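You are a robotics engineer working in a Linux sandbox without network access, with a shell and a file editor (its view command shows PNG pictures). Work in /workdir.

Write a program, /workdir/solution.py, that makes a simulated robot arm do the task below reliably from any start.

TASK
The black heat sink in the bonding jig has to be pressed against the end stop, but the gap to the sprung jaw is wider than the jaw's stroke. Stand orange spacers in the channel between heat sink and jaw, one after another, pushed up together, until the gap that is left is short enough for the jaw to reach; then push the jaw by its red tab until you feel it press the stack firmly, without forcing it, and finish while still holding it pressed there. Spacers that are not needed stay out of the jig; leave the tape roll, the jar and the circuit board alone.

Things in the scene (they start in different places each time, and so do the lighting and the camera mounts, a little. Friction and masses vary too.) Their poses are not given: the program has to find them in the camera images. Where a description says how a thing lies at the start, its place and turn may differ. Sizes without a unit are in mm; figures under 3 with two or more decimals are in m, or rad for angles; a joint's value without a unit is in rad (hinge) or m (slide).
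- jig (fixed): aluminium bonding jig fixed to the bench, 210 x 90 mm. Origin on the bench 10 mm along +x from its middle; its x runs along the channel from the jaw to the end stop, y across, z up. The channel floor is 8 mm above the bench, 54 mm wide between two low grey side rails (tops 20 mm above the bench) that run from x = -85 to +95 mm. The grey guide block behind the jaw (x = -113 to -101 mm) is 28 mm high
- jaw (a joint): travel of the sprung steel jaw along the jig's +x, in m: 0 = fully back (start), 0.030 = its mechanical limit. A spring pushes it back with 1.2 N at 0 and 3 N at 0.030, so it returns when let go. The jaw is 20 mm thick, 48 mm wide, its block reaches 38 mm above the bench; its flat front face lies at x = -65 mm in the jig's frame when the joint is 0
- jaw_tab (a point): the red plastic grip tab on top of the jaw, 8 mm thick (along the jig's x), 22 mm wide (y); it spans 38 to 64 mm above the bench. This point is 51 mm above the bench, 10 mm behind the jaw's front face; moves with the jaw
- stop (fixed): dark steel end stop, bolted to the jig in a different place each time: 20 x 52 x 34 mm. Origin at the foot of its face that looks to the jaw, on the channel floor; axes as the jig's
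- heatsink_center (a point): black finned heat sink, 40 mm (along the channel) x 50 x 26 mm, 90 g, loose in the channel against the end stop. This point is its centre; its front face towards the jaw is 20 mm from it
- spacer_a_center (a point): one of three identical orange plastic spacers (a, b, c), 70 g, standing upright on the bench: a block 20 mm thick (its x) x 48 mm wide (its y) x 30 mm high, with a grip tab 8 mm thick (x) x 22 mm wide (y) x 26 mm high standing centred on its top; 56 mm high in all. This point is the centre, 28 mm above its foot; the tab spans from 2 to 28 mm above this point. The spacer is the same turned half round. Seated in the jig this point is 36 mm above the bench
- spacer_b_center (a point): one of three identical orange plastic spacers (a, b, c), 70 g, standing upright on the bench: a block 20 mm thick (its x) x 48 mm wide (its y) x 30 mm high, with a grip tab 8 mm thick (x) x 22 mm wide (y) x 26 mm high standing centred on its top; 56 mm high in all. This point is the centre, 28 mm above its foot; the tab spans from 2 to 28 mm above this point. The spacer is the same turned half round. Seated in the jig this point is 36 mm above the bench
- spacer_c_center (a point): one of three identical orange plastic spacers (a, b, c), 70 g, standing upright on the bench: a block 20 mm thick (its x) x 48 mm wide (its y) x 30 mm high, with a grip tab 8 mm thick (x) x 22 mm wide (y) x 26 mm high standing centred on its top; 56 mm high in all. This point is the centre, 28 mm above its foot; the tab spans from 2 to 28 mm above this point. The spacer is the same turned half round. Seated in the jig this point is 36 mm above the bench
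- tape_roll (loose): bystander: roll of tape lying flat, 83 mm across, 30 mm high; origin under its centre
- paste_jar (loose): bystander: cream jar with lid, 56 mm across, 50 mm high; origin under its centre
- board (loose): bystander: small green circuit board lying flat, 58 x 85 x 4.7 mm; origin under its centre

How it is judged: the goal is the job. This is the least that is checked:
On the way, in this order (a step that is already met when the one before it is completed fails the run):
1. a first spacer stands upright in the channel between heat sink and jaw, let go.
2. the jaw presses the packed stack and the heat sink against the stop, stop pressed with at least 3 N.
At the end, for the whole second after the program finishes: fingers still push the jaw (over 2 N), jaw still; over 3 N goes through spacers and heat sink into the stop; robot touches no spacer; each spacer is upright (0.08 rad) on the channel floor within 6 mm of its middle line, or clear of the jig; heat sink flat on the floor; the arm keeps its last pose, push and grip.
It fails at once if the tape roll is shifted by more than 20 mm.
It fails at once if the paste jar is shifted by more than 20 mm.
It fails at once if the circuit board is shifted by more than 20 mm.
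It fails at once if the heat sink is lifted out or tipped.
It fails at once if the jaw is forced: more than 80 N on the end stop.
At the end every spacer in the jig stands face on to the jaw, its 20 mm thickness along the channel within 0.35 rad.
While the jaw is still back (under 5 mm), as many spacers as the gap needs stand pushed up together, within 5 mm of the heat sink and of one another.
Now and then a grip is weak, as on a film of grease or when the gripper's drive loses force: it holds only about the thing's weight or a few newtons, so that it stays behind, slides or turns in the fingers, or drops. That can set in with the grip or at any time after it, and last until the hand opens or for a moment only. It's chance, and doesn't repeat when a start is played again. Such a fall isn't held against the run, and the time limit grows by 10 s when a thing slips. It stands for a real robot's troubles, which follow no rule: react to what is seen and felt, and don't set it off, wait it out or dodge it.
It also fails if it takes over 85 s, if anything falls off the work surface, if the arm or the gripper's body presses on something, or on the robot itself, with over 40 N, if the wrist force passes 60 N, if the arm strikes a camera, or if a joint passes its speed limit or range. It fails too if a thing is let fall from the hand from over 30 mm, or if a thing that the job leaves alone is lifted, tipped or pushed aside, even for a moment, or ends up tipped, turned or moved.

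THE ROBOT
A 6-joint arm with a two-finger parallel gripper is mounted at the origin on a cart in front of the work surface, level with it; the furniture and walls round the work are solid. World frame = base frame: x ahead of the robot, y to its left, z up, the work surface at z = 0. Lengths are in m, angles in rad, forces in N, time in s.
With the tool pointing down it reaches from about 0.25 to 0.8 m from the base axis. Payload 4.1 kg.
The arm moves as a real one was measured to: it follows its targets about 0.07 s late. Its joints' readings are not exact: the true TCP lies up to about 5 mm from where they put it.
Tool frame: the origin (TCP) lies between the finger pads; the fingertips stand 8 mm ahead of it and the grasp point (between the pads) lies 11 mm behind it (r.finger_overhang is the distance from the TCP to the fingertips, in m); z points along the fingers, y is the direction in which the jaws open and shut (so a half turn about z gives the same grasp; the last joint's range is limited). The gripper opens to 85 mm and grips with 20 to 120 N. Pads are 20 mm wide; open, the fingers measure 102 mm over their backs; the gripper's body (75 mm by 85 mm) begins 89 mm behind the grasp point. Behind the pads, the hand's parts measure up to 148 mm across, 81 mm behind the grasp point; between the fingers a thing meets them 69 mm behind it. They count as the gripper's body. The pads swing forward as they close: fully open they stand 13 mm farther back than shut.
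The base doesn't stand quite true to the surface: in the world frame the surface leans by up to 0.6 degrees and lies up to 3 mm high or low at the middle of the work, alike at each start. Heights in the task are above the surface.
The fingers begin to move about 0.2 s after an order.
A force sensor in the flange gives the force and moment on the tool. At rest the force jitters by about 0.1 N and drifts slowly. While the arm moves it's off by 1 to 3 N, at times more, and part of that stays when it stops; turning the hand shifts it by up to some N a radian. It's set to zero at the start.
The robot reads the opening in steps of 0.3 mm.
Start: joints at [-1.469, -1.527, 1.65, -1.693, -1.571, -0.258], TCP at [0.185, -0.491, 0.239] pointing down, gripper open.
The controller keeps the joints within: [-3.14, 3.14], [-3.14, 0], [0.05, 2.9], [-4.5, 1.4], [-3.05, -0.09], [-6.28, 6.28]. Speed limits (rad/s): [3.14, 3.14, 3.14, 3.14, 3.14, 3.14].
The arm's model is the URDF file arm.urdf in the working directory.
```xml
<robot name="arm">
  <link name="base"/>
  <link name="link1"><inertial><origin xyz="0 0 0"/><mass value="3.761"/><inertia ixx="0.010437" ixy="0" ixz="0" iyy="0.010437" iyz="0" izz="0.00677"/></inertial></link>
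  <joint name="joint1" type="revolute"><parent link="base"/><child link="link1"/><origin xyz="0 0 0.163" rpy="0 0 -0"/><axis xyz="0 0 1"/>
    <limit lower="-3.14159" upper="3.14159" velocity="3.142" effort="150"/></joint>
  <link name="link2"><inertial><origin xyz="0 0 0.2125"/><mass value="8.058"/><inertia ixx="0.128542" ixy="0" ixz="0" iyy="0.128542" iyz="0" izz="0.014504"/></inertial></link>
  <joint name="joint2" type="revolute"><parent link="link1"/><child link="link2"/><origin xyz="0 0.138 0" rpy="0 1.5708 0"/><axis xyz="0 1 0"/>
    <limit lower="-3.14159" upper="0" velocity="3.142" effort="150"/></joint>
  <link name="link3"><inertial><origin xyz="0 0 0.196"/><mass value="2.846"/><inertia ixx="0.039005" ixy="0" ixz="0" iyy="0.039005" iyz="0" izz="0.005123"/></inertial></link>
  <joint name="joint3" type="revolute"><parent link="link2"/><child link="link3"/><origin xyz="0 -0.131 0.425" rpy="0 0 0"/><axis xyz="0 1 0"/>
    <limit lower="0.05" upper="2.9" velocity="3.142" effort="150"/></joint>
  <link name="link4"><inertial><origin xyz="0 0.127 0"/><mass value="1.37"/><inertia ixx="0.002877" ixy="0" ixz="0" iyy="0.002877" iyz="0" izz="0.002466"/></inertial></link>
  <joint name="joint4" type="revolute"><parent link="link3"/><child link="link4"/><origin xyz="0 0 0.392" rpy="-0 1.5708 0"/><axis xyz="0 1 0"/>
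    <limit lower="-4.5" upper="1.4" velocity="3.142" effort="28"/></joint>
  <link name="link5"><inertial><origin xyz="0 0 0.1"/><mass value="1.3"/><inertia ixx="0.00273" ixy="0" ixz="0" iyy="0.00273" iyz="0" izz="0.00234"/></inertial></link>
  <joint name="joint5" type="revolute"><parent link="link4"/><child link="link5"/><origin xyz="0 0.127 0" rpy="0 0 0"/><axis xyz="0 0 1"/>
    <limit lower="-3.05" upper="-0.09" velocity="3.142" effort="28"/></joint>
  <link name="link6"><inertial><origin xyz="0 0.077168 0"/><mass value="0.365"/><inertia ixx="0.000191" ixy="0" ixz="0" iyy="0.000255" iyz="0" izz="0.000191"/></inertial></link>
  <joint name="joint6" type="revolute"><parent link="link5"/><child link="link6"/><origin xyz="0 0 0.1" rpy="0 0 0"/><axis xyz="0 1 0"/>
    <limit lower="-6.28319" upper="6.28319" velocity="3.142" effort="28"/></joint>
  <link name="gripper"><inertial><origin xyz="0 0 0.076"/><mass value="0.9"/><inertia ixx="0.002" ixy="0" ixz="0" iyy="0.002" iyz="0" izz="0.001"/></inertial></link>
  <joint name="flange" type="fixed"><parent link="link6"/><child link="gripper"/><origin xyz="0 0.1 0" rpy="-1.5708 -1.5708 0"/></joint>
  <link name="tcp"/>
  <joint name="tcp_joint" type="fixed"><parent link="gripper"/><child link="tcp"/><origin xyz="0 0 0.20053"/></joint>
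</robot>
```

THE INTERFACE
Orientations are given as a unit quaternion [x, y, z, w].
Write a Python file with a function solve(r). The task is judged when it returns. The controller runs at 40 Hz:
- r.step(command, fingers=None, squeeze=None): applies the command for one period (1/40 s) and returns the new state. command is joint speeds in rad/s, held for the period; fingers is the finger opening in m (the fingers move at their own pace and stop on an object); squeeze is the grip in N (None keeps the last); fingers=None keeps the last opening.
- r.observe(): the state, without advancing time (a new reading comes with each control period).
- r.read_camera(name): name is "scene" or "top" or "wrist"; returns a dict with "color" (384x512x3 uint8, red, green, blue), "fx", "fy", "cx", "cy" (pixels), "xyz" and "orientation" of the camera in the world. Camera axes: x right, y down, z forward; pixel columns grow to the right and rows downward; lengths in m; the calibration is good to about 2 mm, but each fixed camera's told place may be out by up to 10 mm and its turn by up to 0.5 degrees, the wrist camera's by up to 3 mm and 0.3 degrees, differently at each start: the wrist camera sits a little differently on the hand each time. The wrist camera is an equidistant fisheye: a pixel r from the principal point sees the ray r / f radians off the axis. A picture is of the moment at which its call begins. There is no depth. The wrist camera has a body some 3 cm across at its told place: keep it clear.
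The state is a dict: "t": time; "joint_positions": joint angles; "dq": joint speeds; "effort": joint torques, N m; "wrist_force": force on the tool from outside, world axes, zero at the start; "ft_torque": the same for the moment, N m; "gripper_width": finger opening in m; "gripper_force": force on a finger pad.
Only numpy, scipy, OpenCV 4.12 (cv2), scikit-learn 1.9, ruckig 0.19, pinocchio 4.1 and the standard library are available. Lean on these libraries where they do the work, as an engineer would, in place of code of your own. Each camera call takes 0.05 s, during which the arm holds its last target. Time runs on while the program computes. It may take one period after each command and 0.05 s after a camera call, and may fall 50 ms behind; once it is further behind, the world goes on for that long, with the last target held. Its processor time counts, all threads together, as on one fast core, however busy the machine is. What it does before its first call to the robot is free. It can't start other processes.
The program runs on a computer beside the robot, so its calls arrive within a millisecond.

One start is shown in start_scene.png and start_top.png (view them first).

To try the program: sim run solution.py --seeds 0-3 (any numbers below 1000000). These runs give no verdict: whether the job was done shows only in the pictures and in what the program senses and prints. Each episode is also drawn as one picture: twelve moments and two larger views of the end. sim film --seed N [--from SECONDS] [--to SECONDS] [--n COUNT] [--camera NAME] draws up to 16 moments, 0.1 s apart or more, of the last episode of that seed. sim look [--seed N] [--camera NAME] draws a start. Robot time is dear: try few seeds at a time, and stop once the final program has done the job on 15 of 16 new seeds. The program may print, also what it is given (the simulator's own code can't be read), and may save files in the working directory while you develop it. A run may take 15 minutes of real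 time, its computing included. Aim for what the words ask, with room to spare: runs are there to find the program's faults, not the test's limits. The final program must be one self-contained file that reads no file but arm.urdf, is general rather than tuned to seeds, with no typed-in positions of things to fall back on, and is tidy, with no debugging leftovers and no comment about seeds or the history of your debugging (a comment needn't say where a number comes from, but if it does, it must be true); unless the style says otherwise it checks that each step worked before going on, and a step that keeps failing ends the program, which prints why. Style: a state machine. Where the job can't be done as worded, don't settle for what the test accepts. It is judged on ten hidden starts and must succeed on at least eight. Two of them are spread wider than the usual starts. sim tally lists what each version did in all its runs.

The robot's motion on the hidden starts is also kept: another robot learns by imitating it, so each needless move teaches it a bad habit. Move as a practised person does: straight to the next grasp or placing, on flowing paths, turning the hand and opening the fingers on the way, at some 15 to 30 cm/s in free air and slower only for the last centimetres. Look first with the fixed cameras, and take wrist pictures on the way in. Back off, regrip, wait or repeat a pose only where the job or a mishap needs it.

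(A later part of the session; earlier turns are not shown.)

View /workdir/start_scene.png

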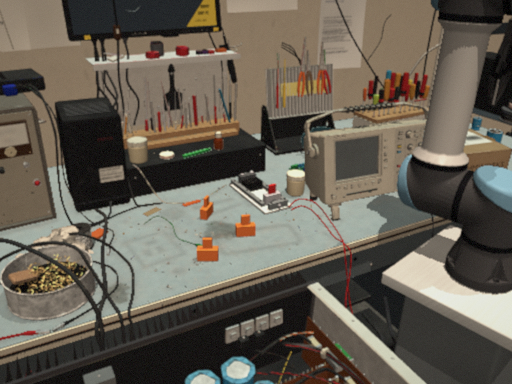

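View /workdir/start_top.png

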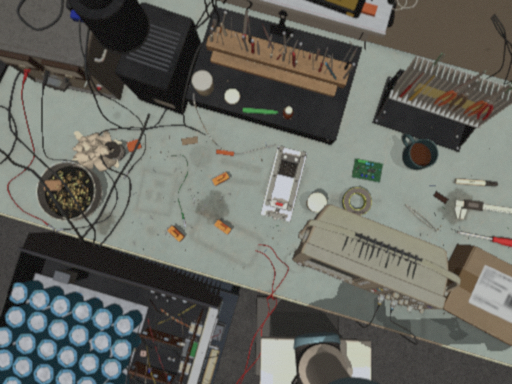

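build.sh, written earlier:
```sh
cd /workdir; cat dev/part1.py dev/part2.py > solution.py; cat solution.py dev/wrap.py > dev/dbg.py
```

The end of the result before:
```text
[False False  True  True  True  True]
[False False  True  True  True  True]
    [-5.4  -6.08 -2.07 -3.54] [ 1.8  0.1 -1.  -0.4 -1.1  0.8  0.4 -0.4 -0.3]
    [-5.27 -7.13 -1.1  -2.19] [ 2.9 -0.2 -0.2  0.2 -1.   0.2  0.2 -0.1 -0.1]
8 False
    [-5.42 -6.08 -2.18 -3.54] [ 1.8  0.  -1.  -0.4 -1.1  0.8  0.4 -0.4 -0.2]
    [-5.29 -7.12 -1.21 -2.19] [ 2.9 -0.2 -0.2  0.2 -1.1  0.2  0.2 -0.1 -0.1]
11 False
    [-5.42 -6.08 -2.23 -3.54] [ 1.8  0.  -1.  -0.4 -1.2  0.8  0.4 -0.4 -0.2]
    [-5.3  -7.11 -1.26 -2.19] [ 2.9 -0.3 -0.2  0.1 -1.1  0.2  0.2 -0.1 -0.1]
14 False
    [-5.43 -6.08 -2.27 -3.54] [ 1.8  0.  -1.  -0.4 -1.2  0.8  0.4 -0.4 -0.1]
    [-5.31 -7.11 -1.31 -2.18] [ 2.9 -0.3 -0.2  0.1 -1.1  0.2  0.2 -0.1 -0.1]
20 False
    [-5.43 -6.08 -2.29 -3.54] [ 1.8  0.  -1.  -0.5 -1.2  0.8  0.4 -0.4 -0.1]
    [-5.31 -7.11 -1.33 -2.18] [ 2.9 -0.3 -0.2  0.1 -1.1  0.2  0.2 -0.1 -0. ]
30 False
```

```bash
cd /workdir && cp solution.py dev/solution_v16.py && python - <<'E'
import sys;sys.path.insert(0,'dev')
from ed import F
f=F('dev/part1.py')
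s=open('dev/part1.py').read()
a=s.index("    pairs = [(screw, spot) for screw")
b=s.index("def find_stop")
new='''    pairs = [(screw, spot) for screw, spot in zip(screws, found) if spot is not None]

    def fit_screws(chosen):
        model, seen = np.array(chosen).transpose(1, 0, 2)
        pixels = view.project(seen)

        def misfit(x):
            fitted = to_world(jig.pose * frame(x[:3] * MM, x[3] / 100), model)
            return np.r_[(view.project(fitted) - pixels).ravel(), x[2] * MM / reach]

        start = np.r_[(to_local(jig.pose, seen) - model).mean(axis=0) / MM, 0]
        return least_squares(misfit, start, method="lm")

    # A shadow's edge can displace a spot: leave out the worst until the rest agree.
    fewest = 4 if reach > 15 * MM else 3
    if len(pairs) < fewest:
        return None
    fit = fit_screws(pairs)
    while np.hypot(*fit.fun[:-1].reshape(-1, 2).T).max() > 0.8:
        if len(pairs) == fewest:
            return None
        fit, pairs = min(((fit_screws(rest), rest)
                          for rest in itertools.combinations(pairs, len(pairs) - 1)),
                         key=lambda trial: trial[0].cost)
    return jig.pose * frame(fit.x[:3] * MM, fit.x[3] / 100)


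'''
open('dev/part1.py','w').write(s[:a]+new+s[b:])
E
sh dev/build.sh; python dev/t12.py | grep -v '^   '
cat > dev/t13.py <<'E'
import sys,pickle,glob,time;sys.path.insert(0,'dev');sys.path.insert(0,'.')
import numpy as np,cv2,solution as S,solution_v16 as O,pinocchio as pin
from probe import fk
cv2.setNumThreads(1)
res={}
for n in glob.glob('data/r_*.pkl')+glob.glob('data/old/r_*.pkl'):
    try: pics,log,ev=pickle.load(open(n,'rb'))
    except Exception as e: continue
    for p in pics:
        if p['name']=='wrist' and 'jig' in p:
            v=S.View(p,True,S.hand_solids(fk(p['s']['joint_positions']),p['s']['gripper_width']))
            j=S.Jig(pin.SE3(p['jig'][0]),p['jig'][1]);sp=[pin.SE3(h) for h in p.get('fits',[])[-1:]]
            r=.03 if p['state']=='enter' else .008
            o=[]
            for M in (O,S):
                t=time.process_time();f=M.fit_jig(v,j,sp,r);o.append((f,time.process_time()-t))
            res.setdefault(p['state'],[]).append(o)
for k,l in res.items():
    d=np.array([np.r_[a[0].actInv(b[0]).translation*1e3,S.yaw_of(a[0].actInv(b[0]))*100] for a,b in l if a[0] is not None and b[0] is not None])
    print(k,len(l),'none old/new',[sum(o[i][0] is None for o in l) for i in (0,1)],'ms mean',[round(np.mean([o[i][1] for o in l])*1e3,1) for i in (0,1)],'max',[round(np.max([o[i][1] for o in l])*1e3,1) for i in (0,1)],'diff rms',np.sqrt((d**2).mean(0)).round(2),'max',np.abs(d).max(0).round(2))
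E
python dev/t13.py; sed -i 's/for reaches in .*/for reaches in ((8,30),(8,14,30),(12,30)):/' dev/t11.py; python dev/t11.py
```

```text
[False False  True  True  True  True]
[False False  True  True  True  True]
8 (array([596.35510975, 240.7416533 ,  -3.46765178]), np.float64(0.24508916395816152))
11 (array([596.35760738, 240.7404959 ,  -3.43908487]), np.float64(0.24508910623860847))
14 (array([596.35879475, 240.73994532,  -3.42550318]), np.float64(0.24508908206846472))
20 False
30 False
enter 14 none old/new [1, 1] ms mean [np.float64(26.8), np.float64(20.7)] max [np.float64(42.7), np.float64(27.5)] diff rms [0.05 0.06 0.2  0.12] max [0.13 0.15 0.35 0.37]
carry 49 none old/new [1, 0] ms mean [np.float64(21.6), np.float64(15.5)] max [np.float64(34.9), np.float64(39.2)] diff rms [0.03 0.04 0.16 0.04] max [0.1  0.13 0.52 0.15]
release 34 none old/new [0, 0] ms mean [np.float64(22.5), np.float64(16.5)] max [np.float64(30.7), np.float64(38.6)] diff rms [0.03 0.05 0.17 0.04] max [0.09 0.13 0.53 0.13]
recover 8 none old/new [1, 1] ms mean [np.float64(19.1), np.float64(16.7)] max [np.float64(29.9), np.float64(41.5)] diff rms [0.03 0.07 0.26 0.04] max [0.05 0.14 0.47 0.11]
choose 20 none old/new [0, 0] ms mean [np.float64(20.6), np.float64(16.1)] max [np.float64(28.5), np.float64(40.5)] diff rms [0.04 0.07 0.19 0.06] max [0.15 0.19 0.36 0.22]
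49
4 (8, 30) 147 bad 0 none 0 11.2 ms
4 (8, 14, 30) 147 bad 0 none 0 11.3 ms
4 (12, 30) 147 bad 0 none 0 13.7 ms
8 (8, 30) 147 bad 0 none 0 12.5 ms
8 (8, 14, 30) 147 bad 0 none 0 15.6 ms
8 (12, 30) 147 bad 0 none 0 19.2 ms
11 (8, 30) 147 bad 0 none 0 17.5 ms
11 (8, 14, 30) 147 bad 0 none 0 17.9 ms
11 (12, 30) 147 bad 0 none 0 18.5 ms
15 (8, 30) 123 bad 6 none 18 34.6 ms
15 (8, 14, 30) 141 bad 6 none 0 30.4 ms
15 (12, 30) 147 bad 0 none 0 18.6 ms
```

```bash
cd /workdir && python - <<'E'
import sys;sys.path.insert(0,'dev')
from ed import F
s=open('dev/part2.py').read()
a="        if not (self.update_jig(view) or self.update_jig(view, 30 * MM)) or not self.stops:\n"
assert a in s
s=s.replace(a,"        if not any(self.update_jig(view, reach) for reach in (12 * MM, 30 * MM)) or not self.stops:\n")
open('dev/part2.py','w').write(s)
E
sh dev/build.sh; awk 'length>100' solution.py; python dev/stats.py data/r_*; python dev/show.py data/r_0.4713_0.1851.pkl 18.3 19.9; cat dev/final1.txt | head -80
```

```text
0.4564_0.2015 [dx 4.2 dz -8.1 lift 3.3 F 6,6 g24] [dx 4.2 dz -4.6 lift 8.9 F 6,14 g24] [dx 4.2 dz -3.1 lift 10.0 F 5,14 g24] travel 10.6 pred 9.3 endgrip 7.6
0.4713_0.1851 [dx 3.7 dz -3.8 lift 8.7 F 4,9 g24] [dx 7.3 dz -3.0 lift 8.8 F 1,4 g19] [dx 7.3 dz -7.8 lift 6.7 F 1,3 g15] travel 17.6 pred 16.6 endgrip 8.0
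18.300 lower     [575.5 236.8  76.6] [575.5 236.8  82.1] [ 0.3  5.7 -0.2] 20.7 19.3
18.325 lower     [575.5 236.8  74.4] [575.5 236.8  79.9] [0.  5.3 0.5] 20.7 19.3
18.350 lower     [575.5 236.8  72.1] [575.5 236.8  77.6] [-0.5  4.8 -0.1] 20.7 19.3
18.375 lower     [575.5 236.8  69.9] [575.5 236.8  75.4] [-0.   4.8  0. ] 20.7 19.3
18.400 lower     [575.5 236.8  67.6] [575.5 236.8  73.1] [0.5 4.2 0.5] 20.7 19.3
18.425 lower     [575.5 236.8  65.4] [575.5 236.8  70.9] [0.5 4.7 0.2] 20.7 19.3
18.450 lower     [575.5 236.8  63.1] [575.5 236.8  68.6] [0.4 4.1 0.9] 20.7 19.3
18.475 lower     [575.5 236.8  60.9] [575.5 236.8  66.4] [0.7 4.2 0.4] 20.7 19.3
18.500 lower     [575.5 236.8  58.7] [575.5 236.8  64.1] [0.8 4.7 0.4] 20.7 19.3
18.525 lower     [575.5 236.8  56.7] [575.5 236.8  61.9] [0.6 4.3 0.2] 20.7 19.3
18.550 lower     [575.5 236.8  55. ] [575.4 236.8  59.7] [1.4 4.3 0.1] 20.7 19.3
18.575 lower     [575.5 236.8  53.8] [575.4 236.8  57.7] [ 0.6  5.1 -0.9] 20.7 19.3
18.600 seat      [575.8 236.9  53.2] [575.4 236.8  55.9] [ 0.8  5.4 -0.8] 20.7 19.3
18.625 seat      [576.1 237.   52.9] [575.4 236.8  54.5] [ 0.4  5.  -0.9] 20.7 19.3
18.650 seat      [576.4 237.1  52.8] [575.5 236.9  53.5] [ 0.7  5.1 -1.2] 20.7 19.3
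18.675 seat      [576.7 237.1  52.8] [575.7 236.9  53. ] [ 0.8  4.8 -0.4] 20.7 19.3
18.700 seat      [576.9 237.2  52.8] [576.  237.   52.7] [ 0.2  4.9 -0.1] 20.7 19.3
18.725 seat      [577.2 237.3  52.8] [576.3 237.1  52.6] [ 0.4  4.9 -0.1] 20.7 19.3
18.750 seat      [577.5 237.4  52.8] [576.7 237.2  52.6] [0.2 4.6 0.6] 20.7 19.3
18.775 seat      [577.8 237.4  52.8] [577.  237.2  52.7] [0.7 4.5 0.6] 20.7 19.3
18.800 seat      [578.1 237.5  52.8] [577.3 237.3  52.7] [0.5 4.7 0.5] 20.7 19.3
18.825 seat      [578.4 237.6  52.8] [577.6 237.4  52.7] [0.6 4.6 0.3] 20.7 19.3
18.850 seat      [578.7 237.7  52.8] [577.9 237.5  52.7] [0.3 4.6 0.3] 20.7 19.3
18.875 seat      [579.  237.7  52.8] [578.2 237.5  52.8] [-0.1  4.4 -0.2] 20.7 19.3
18.900 seat      [579.3 237.8  52.8] [578.5 237.6  52.8] [0.3 4.5 0. ] 20.7 19.2
18.925 seat      [579.6 237.9  52.8] [578.8 237.7  52.8] [-0.1  4.6  0.1] 20.7 19.2
18.950 seat      [579.9 238.   52.8] [579.1 237.8  52.8] [-0.2  4.9 -0.3] 20.7 19.2
18.975 seat      [580.1 238.   52.8] [579.3 237.8  52.8] [-0.1  4.8  0.1] 20.7 19.2
19.000 seat      [580.4 238.1  52.8] [579.6 237.9  52.8] [0.1 4.7 0. ] 20.7 19.1
19.025 seat      [580.7 238.2  52.8] [579.9 238.   52.8] [-0.2  4.8  0.1] 20.7 19.1
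19.050 seat      [581.  238.2  52.8] [580.2 238.   52.8] [0.1 5.  0.1] 20.7 19.1
19.075 seat      [581.3 238.3  52.8] [580.5 238.1  52.8] [ 0.1  4.9 -0.1] 20.7 19.1
19.100 seat      [581.6 238.4  52.8] [580.8 238.2  52.8] [ 0.1  5.3 -0.2] 20.7 19.0
19.125 seat      [581.9 238.5  52.8] [581.1 238.3  52.8] [ 0.2  5.  -0.3] 20.7 19.0
19.150 seat      [582.2 238.5  52.8] [581.4 238.3  52.8] [ 0.4  5.1 -0.2] 20.7 19.0
19.175 seat      [582.5 238.6  52.8] [581.7 238.4  52.8] [0.  4.9 0.2] 20.7 18.9
19.200 seat      [582.5 238.6  52.5] [582.  238.5  52.8] [-0.5  5.   0.6] 20.7 18.9
19.225 seat      [582.5 238.6  52.2] [582.2 238.6  52.7] [-0.2  5.   0.6] 20.7 18.9
19.250 seat      [582.5 238.6  51.9] [582.4 238.6  52.6] [-0.3  4.6  0.4] 20.7 18.9
19.275 seat      [582.5 238.6  51.6] [582.4 238.6  52.3] [-0.1  4.5  0.3] 20.7 18.9
19.300 seat      [582.5 238.6  51.3] [582.4 238.6  52. ] [0.1 4.8 0.3] 20.7 18.9
19.325 seat      [582.5 238.6  51. ] [582.4 238.6  51.7] [-0.3  4.8  1.2] 20.7 19.0
19.350 seat      [582.5 238.6  50.7] [582.4 238.6  51.5] [-0.   5.3  2.7] 20.7 19.1
19.375 seat      [582.5 238.6  50.4] [582.5 238.7  51.3] [-0.1  4.9  2.7] 20.7 19.2
19.400 seat      [582.5 238.6  50.1] [582.5 238.7  51. ] [0.3 4.8 2.8] 20.7 19.3
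19.425 seat      [582.5 238.6  49.8] [582.6 238.7  50.7] [0.4 5.1 2.8] 20.7 19.5
19.450 seat      [582.5 238.6  49.5] [582.6 238.7  50.5] [0.3 4.8 3.1] 20.7 19.6
19.475 seat      [582.6 238.7  50.5] [582.6 238.7  50.2] [0.1 4.9 2.6] 20.7 19.7
19.500 release   [582.6 238.7  50.5] [582.5 238.7  50.1] [0.1 4.8 1.4] 20.7 19.7
19.525 release   [582.6 238.7  50.5] [582.5 238.7  50.2] [0.2 4.8 0.3] 20.7 19.5
19.550 release   [582.6 238.7  50.5] [582.5 238.7  50.3] [0.5 4.6 0.4] 20.7 19.5
19.575 release   [582.6 238.7  50.5] [582.5 238.7  50.4] [0.4 4.9 0.5] 20.7 19.5
19.600 release   [582.6 238.7  50.5] [582.5 238.7  50.4] [0.3 4.6 0.2] 20.7 19.5
19.625 release   [582.6 238.7  50.5] [582.6 238.7  50.4] [0.6 5.  0.5] 20.7 19.5
19.650 release   [582.6 238.7  50.5] [582.5 238.7  50.4] [0.5 4.8 0.2] 20.7 19.5
19.675 release   [582.6 238.7  50.5] [582.5 238.7  50.4] [0.5 4.5 0.3] 20.7 19.5
19.700 release   [582.6 238.7  50.5] [582.5 238.7  50.4] [0.6 4.7 0.7] 23.0 0.0
19.725 release   [582.6 238.7  50.5] [582.6 238.7  50.4] [0.5 4.5 0.7] 26.6 0.0
19.750 release   [582.6 238.7  50.5] [582.6 238.7  50.4] [0.6 4.6 0.8] 30.3 0.0
19.775 release   [582.6 238.7  50.7] [582.6 238.7  50.5] [0.5 4.6 0.8] 34.2 0.0
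19.800 release   [582.6 238.7  51.2] [582.5 238.7  50.5] [0.5 4.7 0.6] 37.2 0.0
19.825 release   [582.6 238.7  52.1] [582.5 238.7  50.7] [0.3 4.5 0.4] 37.8 0.0
19.850 release   [582.6 238.7  53.7] [582.5 238.7  51.1] [0.1 4.8 0.1] 37.8 0.0
19.875 release   [582.6 238.7  56. ] [582.4 238.6  51.9] [ 0.2  5.  -0.4] 37.8 0.0
19.900 release   [582.6 238.7  59.1] [582.3 238.6  53.2] [ 0.1  5.6 -1. ] 37.8 0.0
seed 1000: ran (18.05 s)
  peaks (forces smoothed over 0.04 s; joint_speed as a share of its limit): {'wrist_N': 18.87, 'joint_speed': 0.61}
  printed:
    Done: 2 spacer(s) in a gap of 59.0 mm, jaw pushed with 15 N.
seed 1001: ran (17.27 s)
  peaks (forces smoothed over 0.04 s; joint_speed as a share of its limit): {'wrist_N': 20.74, 'joint_speed': 0.59}
  printed:
    Done: 2 spacer(s) in a gap of 58.8 mm, jaw pushed with 16 N.
seed 1002: ran (18.05 s)
  peaks (forces smoothed over 0.04 s; joint_speed as a share of its limit): {'wrist_N': 17.63, 'joint_speed': 0.28}
  printed:
    Done: 2 spacer(s) in a gap of 49.3 mm, jaw pushed with 14 N.
seed 1003: ran (24.02 s, 0.05 s of it while the program computed)
  peaks (forces smoothed over 0.04 s; joint_speed as a share of its limit): {'wrist_N': 20.64, 'joint_speed': 0.41}
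  printed:
    No floor was felt under the spacer.
    Done: 3 spacer(s) in a gap of 71.5 mm, jaw pushed with 15 N.
seed 1004: ran (17.77 s)
  peaks (forces smoothed over 0.04 s; joint_speed as a share of its limit): {'wrist_N': 19.69, 'joint_speed': 0.24}
  printed:
    Done: 2 spacer(s) in a gap of 64.5 mm, jaw pushed with 16 N.
seed 1005: ran (24.4 s, 0.05 s of it while the program computed)
  peaks (forces smoothed over 0.04 s; joint_speed as a share of its limit): {'wrist_N': 19.57, 'joint_speed': 0.27}
  printed:
    Done: 3 spacer(s) in a gap of 75.5 mm, jaw pushed with 16 N.
seed 1006: ran (24.37 s)
  peaks (forces smoothed over 0.04 s; joint_speed as a share of its limit): {'wrist_N': 19.01, 'joint_speed': 0.64}
  printed:
    Done: 3 spacer(s) in a gap of 73.6 mm, jaw pushed with 15 N.
seed 1007: ran (11.97 s)
  peaks (forces smoothed over 0.04 s; joint_speed as a share of its limit): {'wrist_N': 19.36, 'joint_speed': 0.23}
  printed:
    Done: 1 spacer(s) in a gap of 38.0 mm, jaw pushed with 15 N.
seed 1008: ran (22.77 s)
  peaks (forces smoothed over 0.04 s; joint_speed as a share of its limit): {'wrist_N': 21.35, 'joint_speed': 0.6}
  printed:
    Done: 3 spacer(s) in a gap of 83.7 mm, jaw pushed with 17 N.
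seed 1009: ran (22.96 s, 0.06 s of it while the program computed)
  peaks (forces smoothed over 0.04 s; joint_speed as a share of its limit): {'wrist_N': 25.66, 'joint_speed': 0.32}
  printed:
    Done: 3 spacer(s) in a gap of 75.6 mm, jaw pushed with 17 N.
seed 1010: ran (29.82 s)
  peaks (forces smoothed over 0.04 s; joint_speed as a share of its limit): {'wrist_N': 20.05, 'joint_speed': 0.41}
  printed:
    7.0 s, carry: the jig does not show in the wrist picture
    No floor was felt under the spacer.
    Done: 3 spacer(s) in a gap of 76.6 mm, jaw pushed with 16 N.
seed 1011: ran (16.09 s, 0.37 s of it while the program computed)
  peaks (forces smoothed over 0.04 s; joint_speed as a share of its limit): {'wrist_N': 20.26, 'joint_speed': 0.26}
  printed:
    6.0 s, carry: the spacer slipped out of the fingers
    Done: 1 spacer(s) in a gap of 36.5 mm, jaw pushed with 16 N.
seed 1012: ran (17.72 s)
  peaks (forces smoothed over 0.04 s; joint_speed as a share of its limit): {'wrist_N': 20.69, 'joint_speed': 0.57}
  printed:
    Done: 2 spacer(s) in a gap of 52.5 mm, jaw pushed with 15 N.
seed 1013: ran (24.72 s)
  peaks (forces smoothed over 0.04 s; joint_speed as a share of its limit): {'wrist_N': 18.73, 'joint_speed': 0.35}
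  printed:
    No floor was felt under the spacer.
    Done: 3 spacer(s) in a gap of 69.3 mm, jaw pushed with 15 N.
seed 1014: ran (18.12 s)
  peaks (forces smoothed over 0.04 s; joint_speed as a share of its limit): {'wrist_N': 18.75, 'joint_speed': 0.58}
  printed:
    Done: 2 spacer(s) in a gap of 68.4 mm, jaw pushed with 15 N.
seed 1015: ran (18.35 s)
  peaks (forces smoothed over 0.04 s; joint_speed as a share of its limit): {'wrist_N': 22.85, 'joint_speed': 0.58}
  printed:
    No floor was felt under the spacer.
    Done: 2 spacer(s) in a gap of 65.4 mm, jaw pushed with 17 N.
seed 1000 drawn, picture: /workdir/pics/film_88_1000.png
seed 1001 drawn, picture: /workdir/pics/film_88_1001.png
seed 1002 drawn, picture: /workdir/pics/film_88_1002.png
seed 1003 drawn, picture: /workdir/pics/film_88_1003.png
seed 1004 drawn, picture: /workdir/pics/film_88_1004.png
seed 1005 drawn, picture: /workdir/pics/film_88_1005.png
seed 1006 drawn, picture: /workdir/pics/film_88_1006.png
seed 1007 drawn, picture: /workdir/pics/film_88_1007.png
seed 1008 drawn, picture: /workdir/pics/film_88_1008.png
seed 1009 drawn, picture: /workdir/pics/film_88_1009.png
```

```bash
cd /workdir && python - <<'E'
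import pickle,sys;sys.path.insert(0,'dev')
import numpy as np
from probe import fk
np.set_printoptions(precision=1,suppress=True,linewidth=200)
pics,log,ev=pickle.load(open('data/r_0.4564_0.2015.pkl','rb'))
print('\n'.join(ev[:12]))
n=0
for c,s,v,q in log:
    if c=='seat' and n<60:
        n+=1
        if n%2:print('%.2f'%s['t'],fk(s['joint_positions']).translation*1e3,s['wrist_force'],'%.1f %.1f'%(s['gripper_width']*1e3,s['gripper_force']))
pics,log,ev=pickle.load(open('data/r_0.4713_0.1851.pkl','rb'))
print()
for k,(c,s,v,q) in enumerate(log):
    if 21.5<s['t']<26 and k%4==0:print('%.2f'%s['t'],c,fk(s['joint_positions']).translation*1e3,s['wrist_force'],'%.1f %.1f'%(s['gripper_width']*1e3,s['gripper_force']))
E
```

```text
3.17 enter jig [589.4, 132.3, 2.4, 10.5] gap 69.44
4.62 reach spacer [618.8, 354.3, -1.7, 36.0, 0.1, 0.0] d=[-3.9, 0.6, -4.0, 4.5, 0.1, 0.0] share 0.98 n 63
6.85 carry spacer [580.3, 135.1, 73.7, 10.4, 0.5, 3.1] d=[-0.7, 0.7, -2.0, -0.4, 0.5, 3.1] share 0.82 n 34
6.85 carry jig [588.6, 130.0, -0.2, 10.7] gap 69.41
9.40 release jig [588.3, 129.9, -0.2, 10.7] gap 69.34
9.40 release spacer [582.6, 129.2, 7.8, 8.2, -0.0, 0.0] d=[-0.3, -0.1, 0.0, -2.5, -0.0, 0.0] share 0.91 n 34
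10.62 reach spacer [437.1, 316.8, -1.0, 138.9, 0.1, 0.0] d=[-2.4, 1.1, -3.3, 2.8, 0.1, 0.0] share 1.00 n 63
12.85 carry spacer [556.9, 129.7, 72.6, 12.3, 0.2, 2.9] d=[-0.7, 0.4, -0.5, -0.4, 0.2, 2.9] share 1.00 n 34
12.85 carry jig [588.3, 130.2, 0.8, 10.7] gap 69.36
15.10 release jig [588.2, 130.1, 0.8, 10.8] gap 68.97
15.10 release spacer [562.6, 128.0, 8.8, 6.4, -0.0, 0.1] d=[-0.3, 0.6, 0.0, -4.4, -0.0, 0.1] share 0.94 n 32
16.57 reach spacer [544.5, 438.2, -1.6, 106.6, 0.0, 0.0] d=[-2.8, 3.3, -3.9, 1.8, 0.0, 0.0] share 0.97 n 65
7.60 [580.  129.   59.3] [ 2.6 -5.3 -1.7] 6.3 24.2
7.65 [580.1 129.1  56.9] [ 2.6 -4.8 -2.4] 6.3 24.2
7.70 [580.6 129.2  56.1] [ 2.8 -5.  -0.9] 6.3 24.2
7.75 [581.3 129.2  56. ] [ 3.2 -4.8 -1.2] 6.3 24.2
7.80 [582.  129.3  56.1] [ 2.8 -5.4 -1. ] 6.3 24.2
7.85 [582.6 129.3  56.1] [ 3.3 -6.  -1.4] 6.3 24.2
7.90 [583.2 129.4  56.1] [ 3.2 -6.  -1.1] 6.3 24.2
7.95 [583.8 129.4  56.1] [ 2.2 -5.8 -0.5] 6.3 24.3
8.00 [584.1 129.5  56. ] [-1.3 -6.   0.4] 6.3 24.3
8.05 [584.2 129.5  55.9] [-0.9 -5.7  0.6] 6.3 24.4
8.10 [584.  129.5  55.6] [ 1.2 -5.6 -0.1] 6.3 24.2
8.15 [583.8 129.5  55.1] [ 2.5 -5.  -0.5] 6.3 24.2
8.20 [583.8 129.5  54.7] [ 1.  -5.1  2.6] 6.3 24.7
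8.25 [583.8 129.5  54.2] [ 1.  -5.3  2.4] 6.3 25.0
8.30 [583.8 129.5  53.6] [ 1.  -4.8  2.6] 6.3 25.3
8.35 [583.8 129.5  53. ] [ 1.2 -5.3  2.5] 6.3 25.6
8.40 [583.8 129.5  52.4] [ 1.1 -5.4  2.7] 6.3 26.0
8.45 [583.8 129.5  51.8] [ 1.1 -5.6  3. ] 6.3 26.4
8.50 [583.8 129.5  51.2] [ 1.3 -5.4  3. ] 6.3 26.8
8.55 [583.8 129.5  50.6] [ 1.8 -5.3  2.9] 6.3 27.2
8.60 [583.8 129.5  50. ] [ 1.8 -5.3  2.9] 6.3 27.6
8.65 [583.8 129.5  49.4] [ 1.  -5.7  3.3] 6.3 28.0
8.70 [583.8 129.5  48.8] [ 1.2 -5.6  3.6] 6.3 28.4
13.60 [559.7 127.3  58.9] [ 2.6 -5.9 -1.2] 6.3 24.2
13.65 [559.9 127.3  56.5] [ 2.9 -5.5 -1.4] 6.3 24.2
13.70 [560.4 127.4  55.7] [ 3.2 -5.4 -1. ] 6.3 24.2
13.75 [561.1 127.4  55.6] [ 3.4 -5.5 -0.5] 6.3 24.2
13.80 [561.7 127.5  55.6] [ 3.  -5.7 -1. ] 6.3 24.2
13.85 [562.4 127.6  55.7] [ 3.  -5.6 -0.7] 6.3 24.2
13.90 [563.  127.6  55.7] [ 2.7 -5.7 -0.5] 6.3 24.2

21.52 reach [493.9 491.1  91.2] [-0.9  6.   0. ] 40.1 0.0
21.62 reach [494.4 492.   80.8] [-0.9  6.3  1. ] 40.1 0.0
21.73 reach [494.3 492.   68.8] [-2.1  5.8  0.3] 40.1 0.0
21.82 close [494.3 492.   56.7] [-1.5  6.6  0.6] 40.1 0.0
21.93 close [494.2 491.9  46.1] [-1.4  6.  -0.4] 40.1 0.0
22.02 close [494.1 491.8  42. ] [-1.3  6.2  0.1] 30.3 0.0
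22.12 carry [494.4 492.   42.2] [-1.3  6.1  0.1] 20.4 23.5
22.23 carry [494.2 491.9  42.6] [-0.9  6.4 -1.1] 20.4 23.5
22.32 carry [494.  491.7  49.2] [-1.3  5.6 -2.9] 20.4 23.5
22.43 carry [494.  491.7  66.8] [-1.7  5.6 -1.3] 20.4 22.9
22.52 carry [494.4 491.7  89.7] [-0.8  6.3  0.1] 21.1 15.1
22.62 carry [495.5 487.4 108.2] [-1.5  7.5  1.1] 21.1 15.1
22.73 carry [498.8 472.5 115.6] [-2.1  7.9 -0.6] 21.1 15.1
22.82 carry [504.  448.4 116.2] [-0.5  5.4 -0.3] 21.1 15.1
22.93 carry [509.9 421.9 116.1] [-1.5  5.9 -0.3] 21.1 15.1
23.02 carry [515.9 395.5 116.1] [ 0.2  6.1 -0.3] 21.1 15.1
23.12 carry [521.7 369.1 116.1] [0.1 6.4 0.1] 21.1 15.1
23.23 carry [527.6 342.8 116.1] [ 0.4  6.  -0. ] 21.1 15.1
23.32 carry [533.5 316.4 116.1] [-0.4  3.6 -1.3] 21.1 15.1
23.43 carry [539.4 290.1 116.1] [-0.4  4.9 -1.2] 21.1 15.1
23.52 carry [545.2 264.1 116.1] [-0.6  3.8 -0.5] 21.1 15.1
23.62 carry [549.9 243.  116. ] [ 1.   2.8 -0.8] 21.1 15.1
23.77 lower [552.5 231.1 113.3] [ 0.4  4.4 -0.3] 21.1 15.1
23.88 lower [553.  230.9 108.3] [0.5 4.5 0.6] 21.1 15.1
23.98 lower [553.1 231.2 101. ] [0.3 4.4 0.3] 20.7 15.4
24.07 lower [553.1 231.2  92.2] [0.7 4.4 0.1] 20.7 15.4
24.18 lower [553.1 231.2  83.2] [ 1.2  4.6 -0.7] 20.7 15.4
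24.27 lower [553.1 231.2  74.2] [1.4 4.9 0.2] 20.7 15.4
24.38 lower [553.1 231.2  65.2] [ 1.3  4.1 -0.1] 20.7 15.4
24.48 seat [553.  231.2  57.9] [ 0.9  5.  -0.4] 20.7 15.4
24.57 seat [553.9 231.4  56. ] [0.9 3.9 0.1] 20.7 15.4
24.68 seat [555.2 231.8  56.1] [ 1.1  4.7 -0. ] 20.7 15.4
24.77 seat [556.4 232.1  56.1] [ 0.6  4.7 -0.2] 20.7 15.4
24.88 seat [557.6 232.4  56.1] [0.3 4.4 0.2] 20.7 15.4
24.98 seat [558.7 232.7  56.1] [0.2 3.9 0. ] 20.7 15.4
25.07 seat [559.9 233.   56.1] [ 0.5  4.8 -0.1] 20.7 15.3
25.18 seat [560.  233.   55.1] [-0.3  4.2 -0.1] 20.7 15.4
25.27 seat [560.  233.   53.8] [ 0.1  4.8 -0.1] 20.7 15.4
25.38 seat [560.  233.   52.6] [-0.1  4.4  0.3] 20.7 15.3
25.48 seat [560.1 233.   51.6] [-0.   4.5  2.5] 20.7 15.7
25.57 seat [560.1 233.1  50.4] [0.6 4.9 1.9] 20.7 16.1
25.68 seat [560.2 233.1  49.3] [0.6 4.8 2.4] 20.7 16.5
25.77 release [560.2 233.1  48.1] [0.9 4.8 2.3] 20.7 16.9
25.88 release [560.2 233.1  48.1] [-0.5  4.6  5.3] 20.4 23.2
25.98 release [560.1 233.1  47.9] [0.9 4.6 0.5] 26.3 0.0
```

```bash
cd /workdir && sim run solution.py --seeds 2000-2015 > dev/final2.txt 2>&1; grep -v drawn dev/final2.txt | sed 's/peaks (forces.*limit)/peaks/' | grep -v printed; python dev/ends.py dev/final2.txt
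```

View /workdir/pics/b.png

```text
seed 2000: ran (18.07 s)
  peaks: {'wrist_N': 18.93, 'joint_speed': 0.48}
    Done: 2 spacer(s) in a gap of 65.6 mm, jaw pushed with 16 N.
seed 2001: ran (17.57 s)
  peaks: {'wrist_N': 20.69, 'joint_speed': 0.62}
    Done: 2 spacer(s) in a gap of 54.5 mm, jaw pushed with 16 N.
seed 2002: ran (17.67 s, 0.05 s of it while the program computed)
  peaks: {'wrist_N': 20.8, 'joint_speed': 0.56}
    Done: 2 spacer(s) in a gap of 55.2 mm, jaw pushed with 16 N.
seed 2003: ran (23.52 s, 0.05 s of it while the program computed)
  peaks: {'wrist_N': 21.21, 'joint_speed': 0.61}
    Done: 3 spacer(s) in a gap of 83.9 mm, jaw pushed with 16 N.
seed 2004: ran (17.49 s, 0.12 s of it while the program computed)
  peaks: {'wrist_N': 22.35, 'joint_speed': 0.47}
    Done: 2 spacer(s) in a gap of 60.4 mm, jaw pushed with 16 N.
seed 2005: ran (17.71 s, 0.06 s of it while the program computed)
  peaks: {'wrist_N': 18.48, 'joint_speed': 0.64}
    Done: 2 spacer(s) in a gap of 63.4 mm, jaw pushed with 15 N.
seed 2006: ran (23.42 s)
  peaks: {'wrist_N': 19.43, 'joint_speed': 0.62}
    Done: 3 spacer(s) in a gap of 69.7 mm, jaw pushed with 16 N.
seed 2007: ran (24.56 s, 0.06 s of it while the program computed)
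  peaks: {'wrist_N': 18.76, 'joint_speed': 0.25}
    Done: 3 spacer(s) in a gap of 79.4 mm, jaw pushed with 15 N.
seed 2008: ran (12.2 s)
  peaks: {'wrist_N': 19.82, 'joint_speed': 0.26}
    Done: 1 spacer(s) in a gap of 43.8 mm, jaw pushed with 15 N.
seed 2009: ran (17.91 s, 0.08 s of it while the program computed)
  peaks: {'wrist_N': 19.09, 'joint_speed': 0.45}
    Done: 2 spacer(s) in a gap of 64.9 mm, jaw pushed with 15 N.
seed 2010: ran (27.42 s)
  peaks: {'wrist_N': 20.07, 'joint_speed': 0.62}
    9.1 s, release: the spacer does not stand upright against the stack
    Done: 3 spacer(s) in a gap of 77.1 mm, jaw pushed with 16 N.
seed 2011: ran (18.4 s)
  peaks: {'wrist_N': 19.28, 'joint_speed': 0.6}
    Done: 2 spacer(s) in a gap of 66.0 mm, jaw pushed with 16 N.
seed 2012: ran (22.9 s)
  peaks: {'wrist_N': 21.02, 'joint_speed': 0.59}
    Done: 3 spacer(s) in a gap of 76.0 mm, jaw pushed with 16 N.
seed 2013: ran (23.73 s, 0.06 s of it while the program computed)
  peaks: {'wrist_N': 18.01, 'joint_speed': 0.4}
    No floor was felt under the spacer.
    Done: 3 spacer(s) in a gap of 75.6 mm, jaw pushed with 15 N.
seed 2014: ran (23.57 s)
  peaks: {'wrist_N': 19.4, 'joint_speed': 0.59}
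    Done: 3 spacer(s) in a gap of 73.4 mm, jaw pushed with 16 N.
seed 2015: ran (11.77 s)
  peaks: {'wrist_N': 22.35, 'joint_speed': 0.24}
    Done: 1 spacer(s) in a gap of 39.9 mm, jaw pushed with 16 N.
16 run
```

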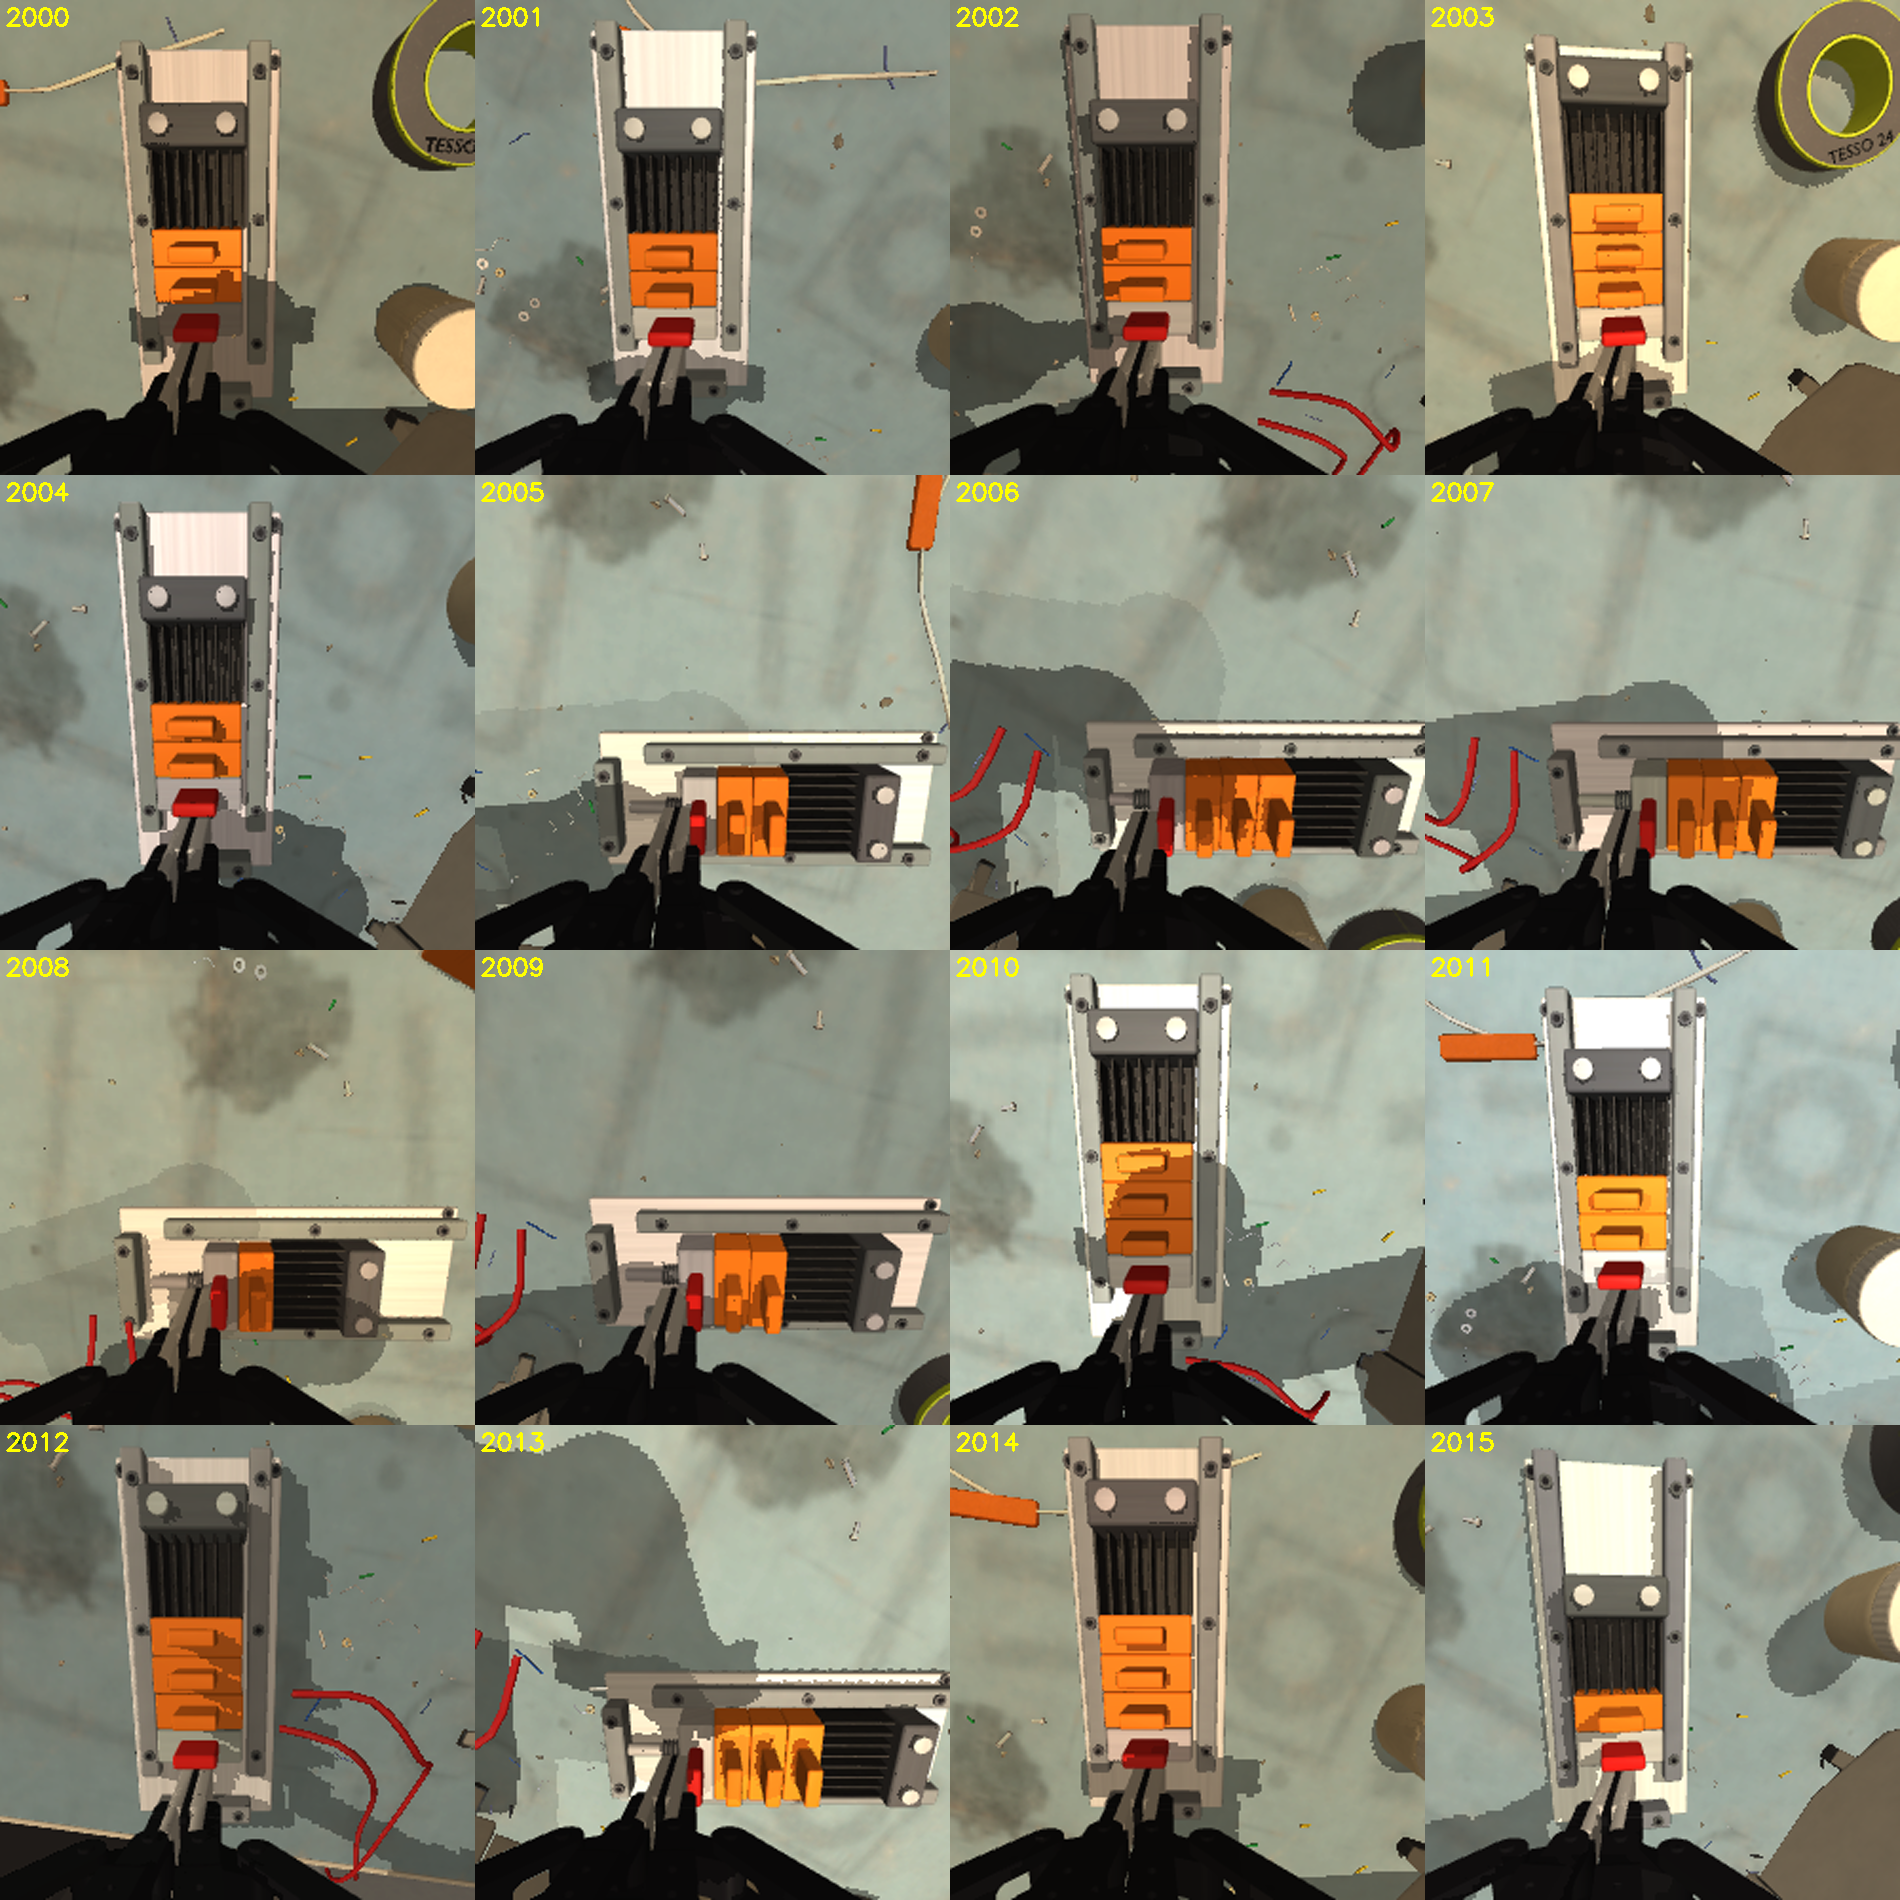

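```bash
cd /workdir && sim film --seed 2010 --from 7.5 --to 13.5 --n 12 --camera wrist; sim tally; grep -n -i "seed\|debug\|pickle" solution.py; wc -l solution.py; cp $(ls -t pics/film_*2010* | head -1) pics/a.png
```

View /workdir/pics/a.png

```text
picture: /workdir/pics/part_2_2010.png
versions 1-3: 16 runs
version 4, dev/dbg.py: 4 runs, on seeds 3-6; peak wrist force 22 N, highest fall 0 mm, largest shift of a thing to be left alone 0 mm
version 5, dev/dbg.py: 6 runs, on seeds 7-12; peak wrist force 20 N, highest fall 7 mm, largest shift of a thing to be left alone 0 mm
version 6, dev/flt.py: 4 runs, on seeds 3-4,9,11; peak wrist force 20 N, highest fall 4 mm, largest shift of a thing to be left alone 0 mm
version 7, dev/flt.py: 4 runs, on seeds 3-4,6,11; peak wrist force 21 N, highest fall 2 mm, largest shift of a thing to be left alone 0 mm
version 8, dev/dbg.py: 4 runs, on seeds 20-23; peak wrist force 22 N, highest fall 0 mm, largest shift of a thing to be left alone 0 mm
version 9, dev/dbg.py: 2 runs, on seeds 6,21; peak wrist force 20 N, highest fall 0 mm, largest shift of a thing to be left alone 0 mm
version 10, dev/cap.py: 24 runs, on seeds 100-123; peak wrist force 0 N, highest fall 0 mm, largest shift of a thing to be left alone 0 mm
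version 11, dev/dbg.py: 4 runs, on seeds 106-107,121,123; peak wrist force 20 N, highest fall 0 mm, largest shift of a thing to be left alone 0 mm
version 12, dev/flt.py: 4 runs, on seeds 3-4,107,121; peak wrist force 20 N, highest fall 44 mm, largest shift of a thing to be left alone 0 mm
version 13, solution.py: 16 runs, on seeds 1000-1015; peak wrist force 26 N, highest fall 4 mm, largest shift of a thing to be left alone 0 mm
version 14, dev/dbg.py: 2 runs, on seeds 1010,1013; peak wrist force 21 N, highest fall 0 mm, largest shift of a thing to be left alone 0 mm
version 15, solution.py as it stands: 16 runs, on seeds 2000-2015; peak wrist force 22 N, highest fall 0 mm, largest shift of a thing to be left alone 0 mm
1258 solution.py
```

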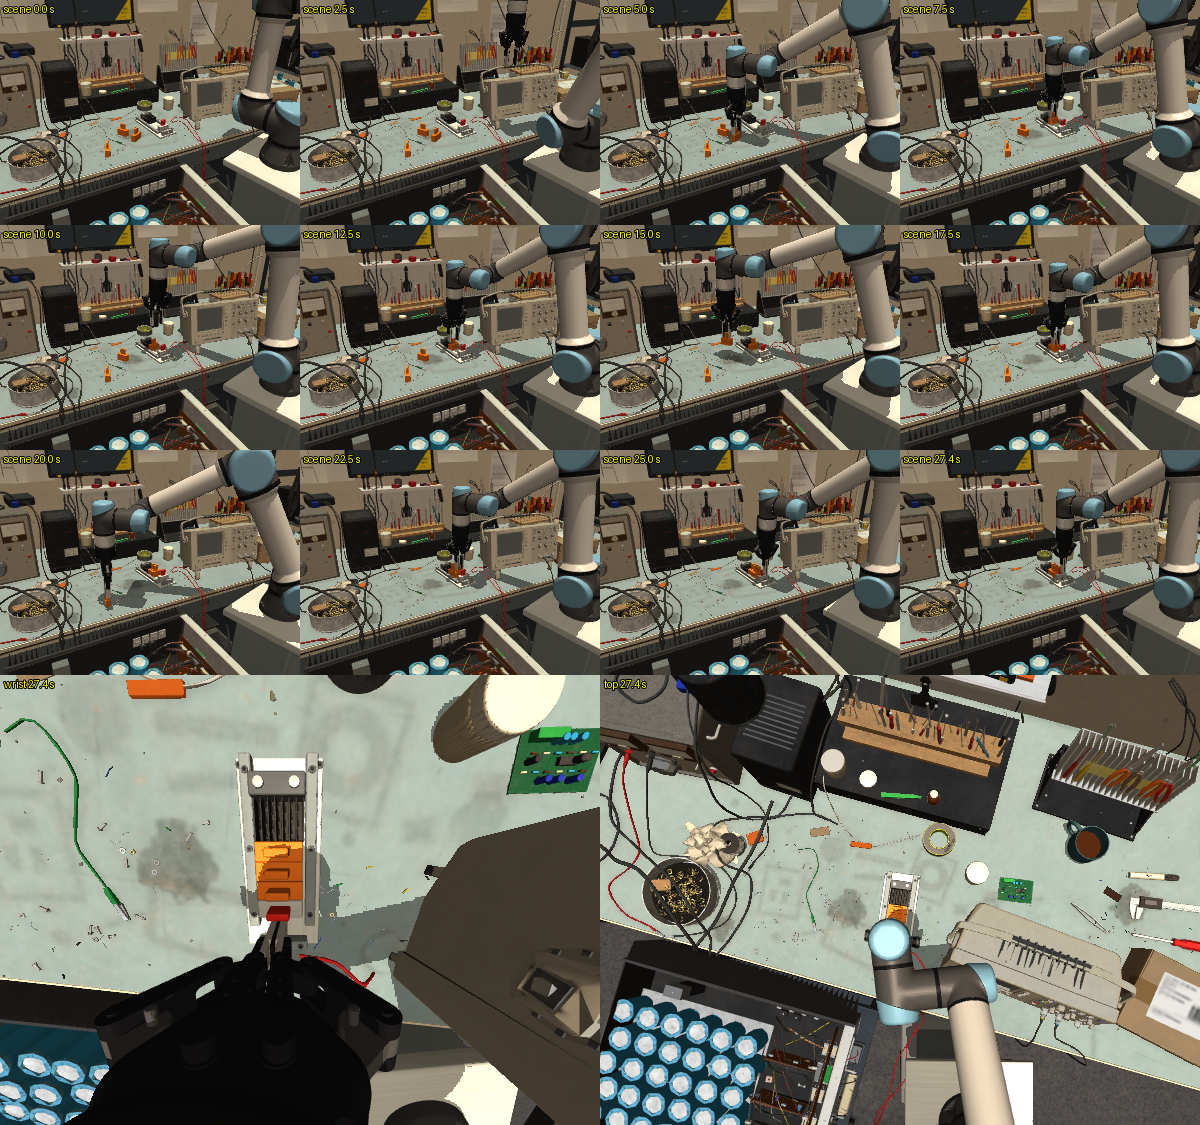

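View /workdir/pics/part_2_2010.png

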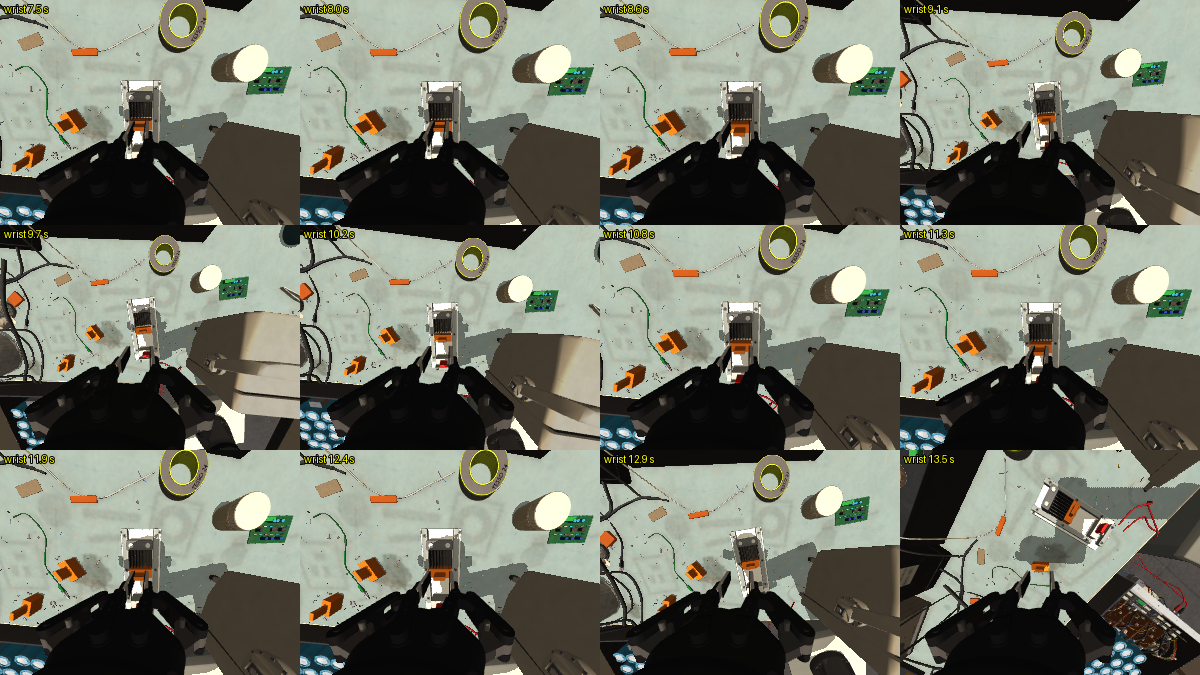

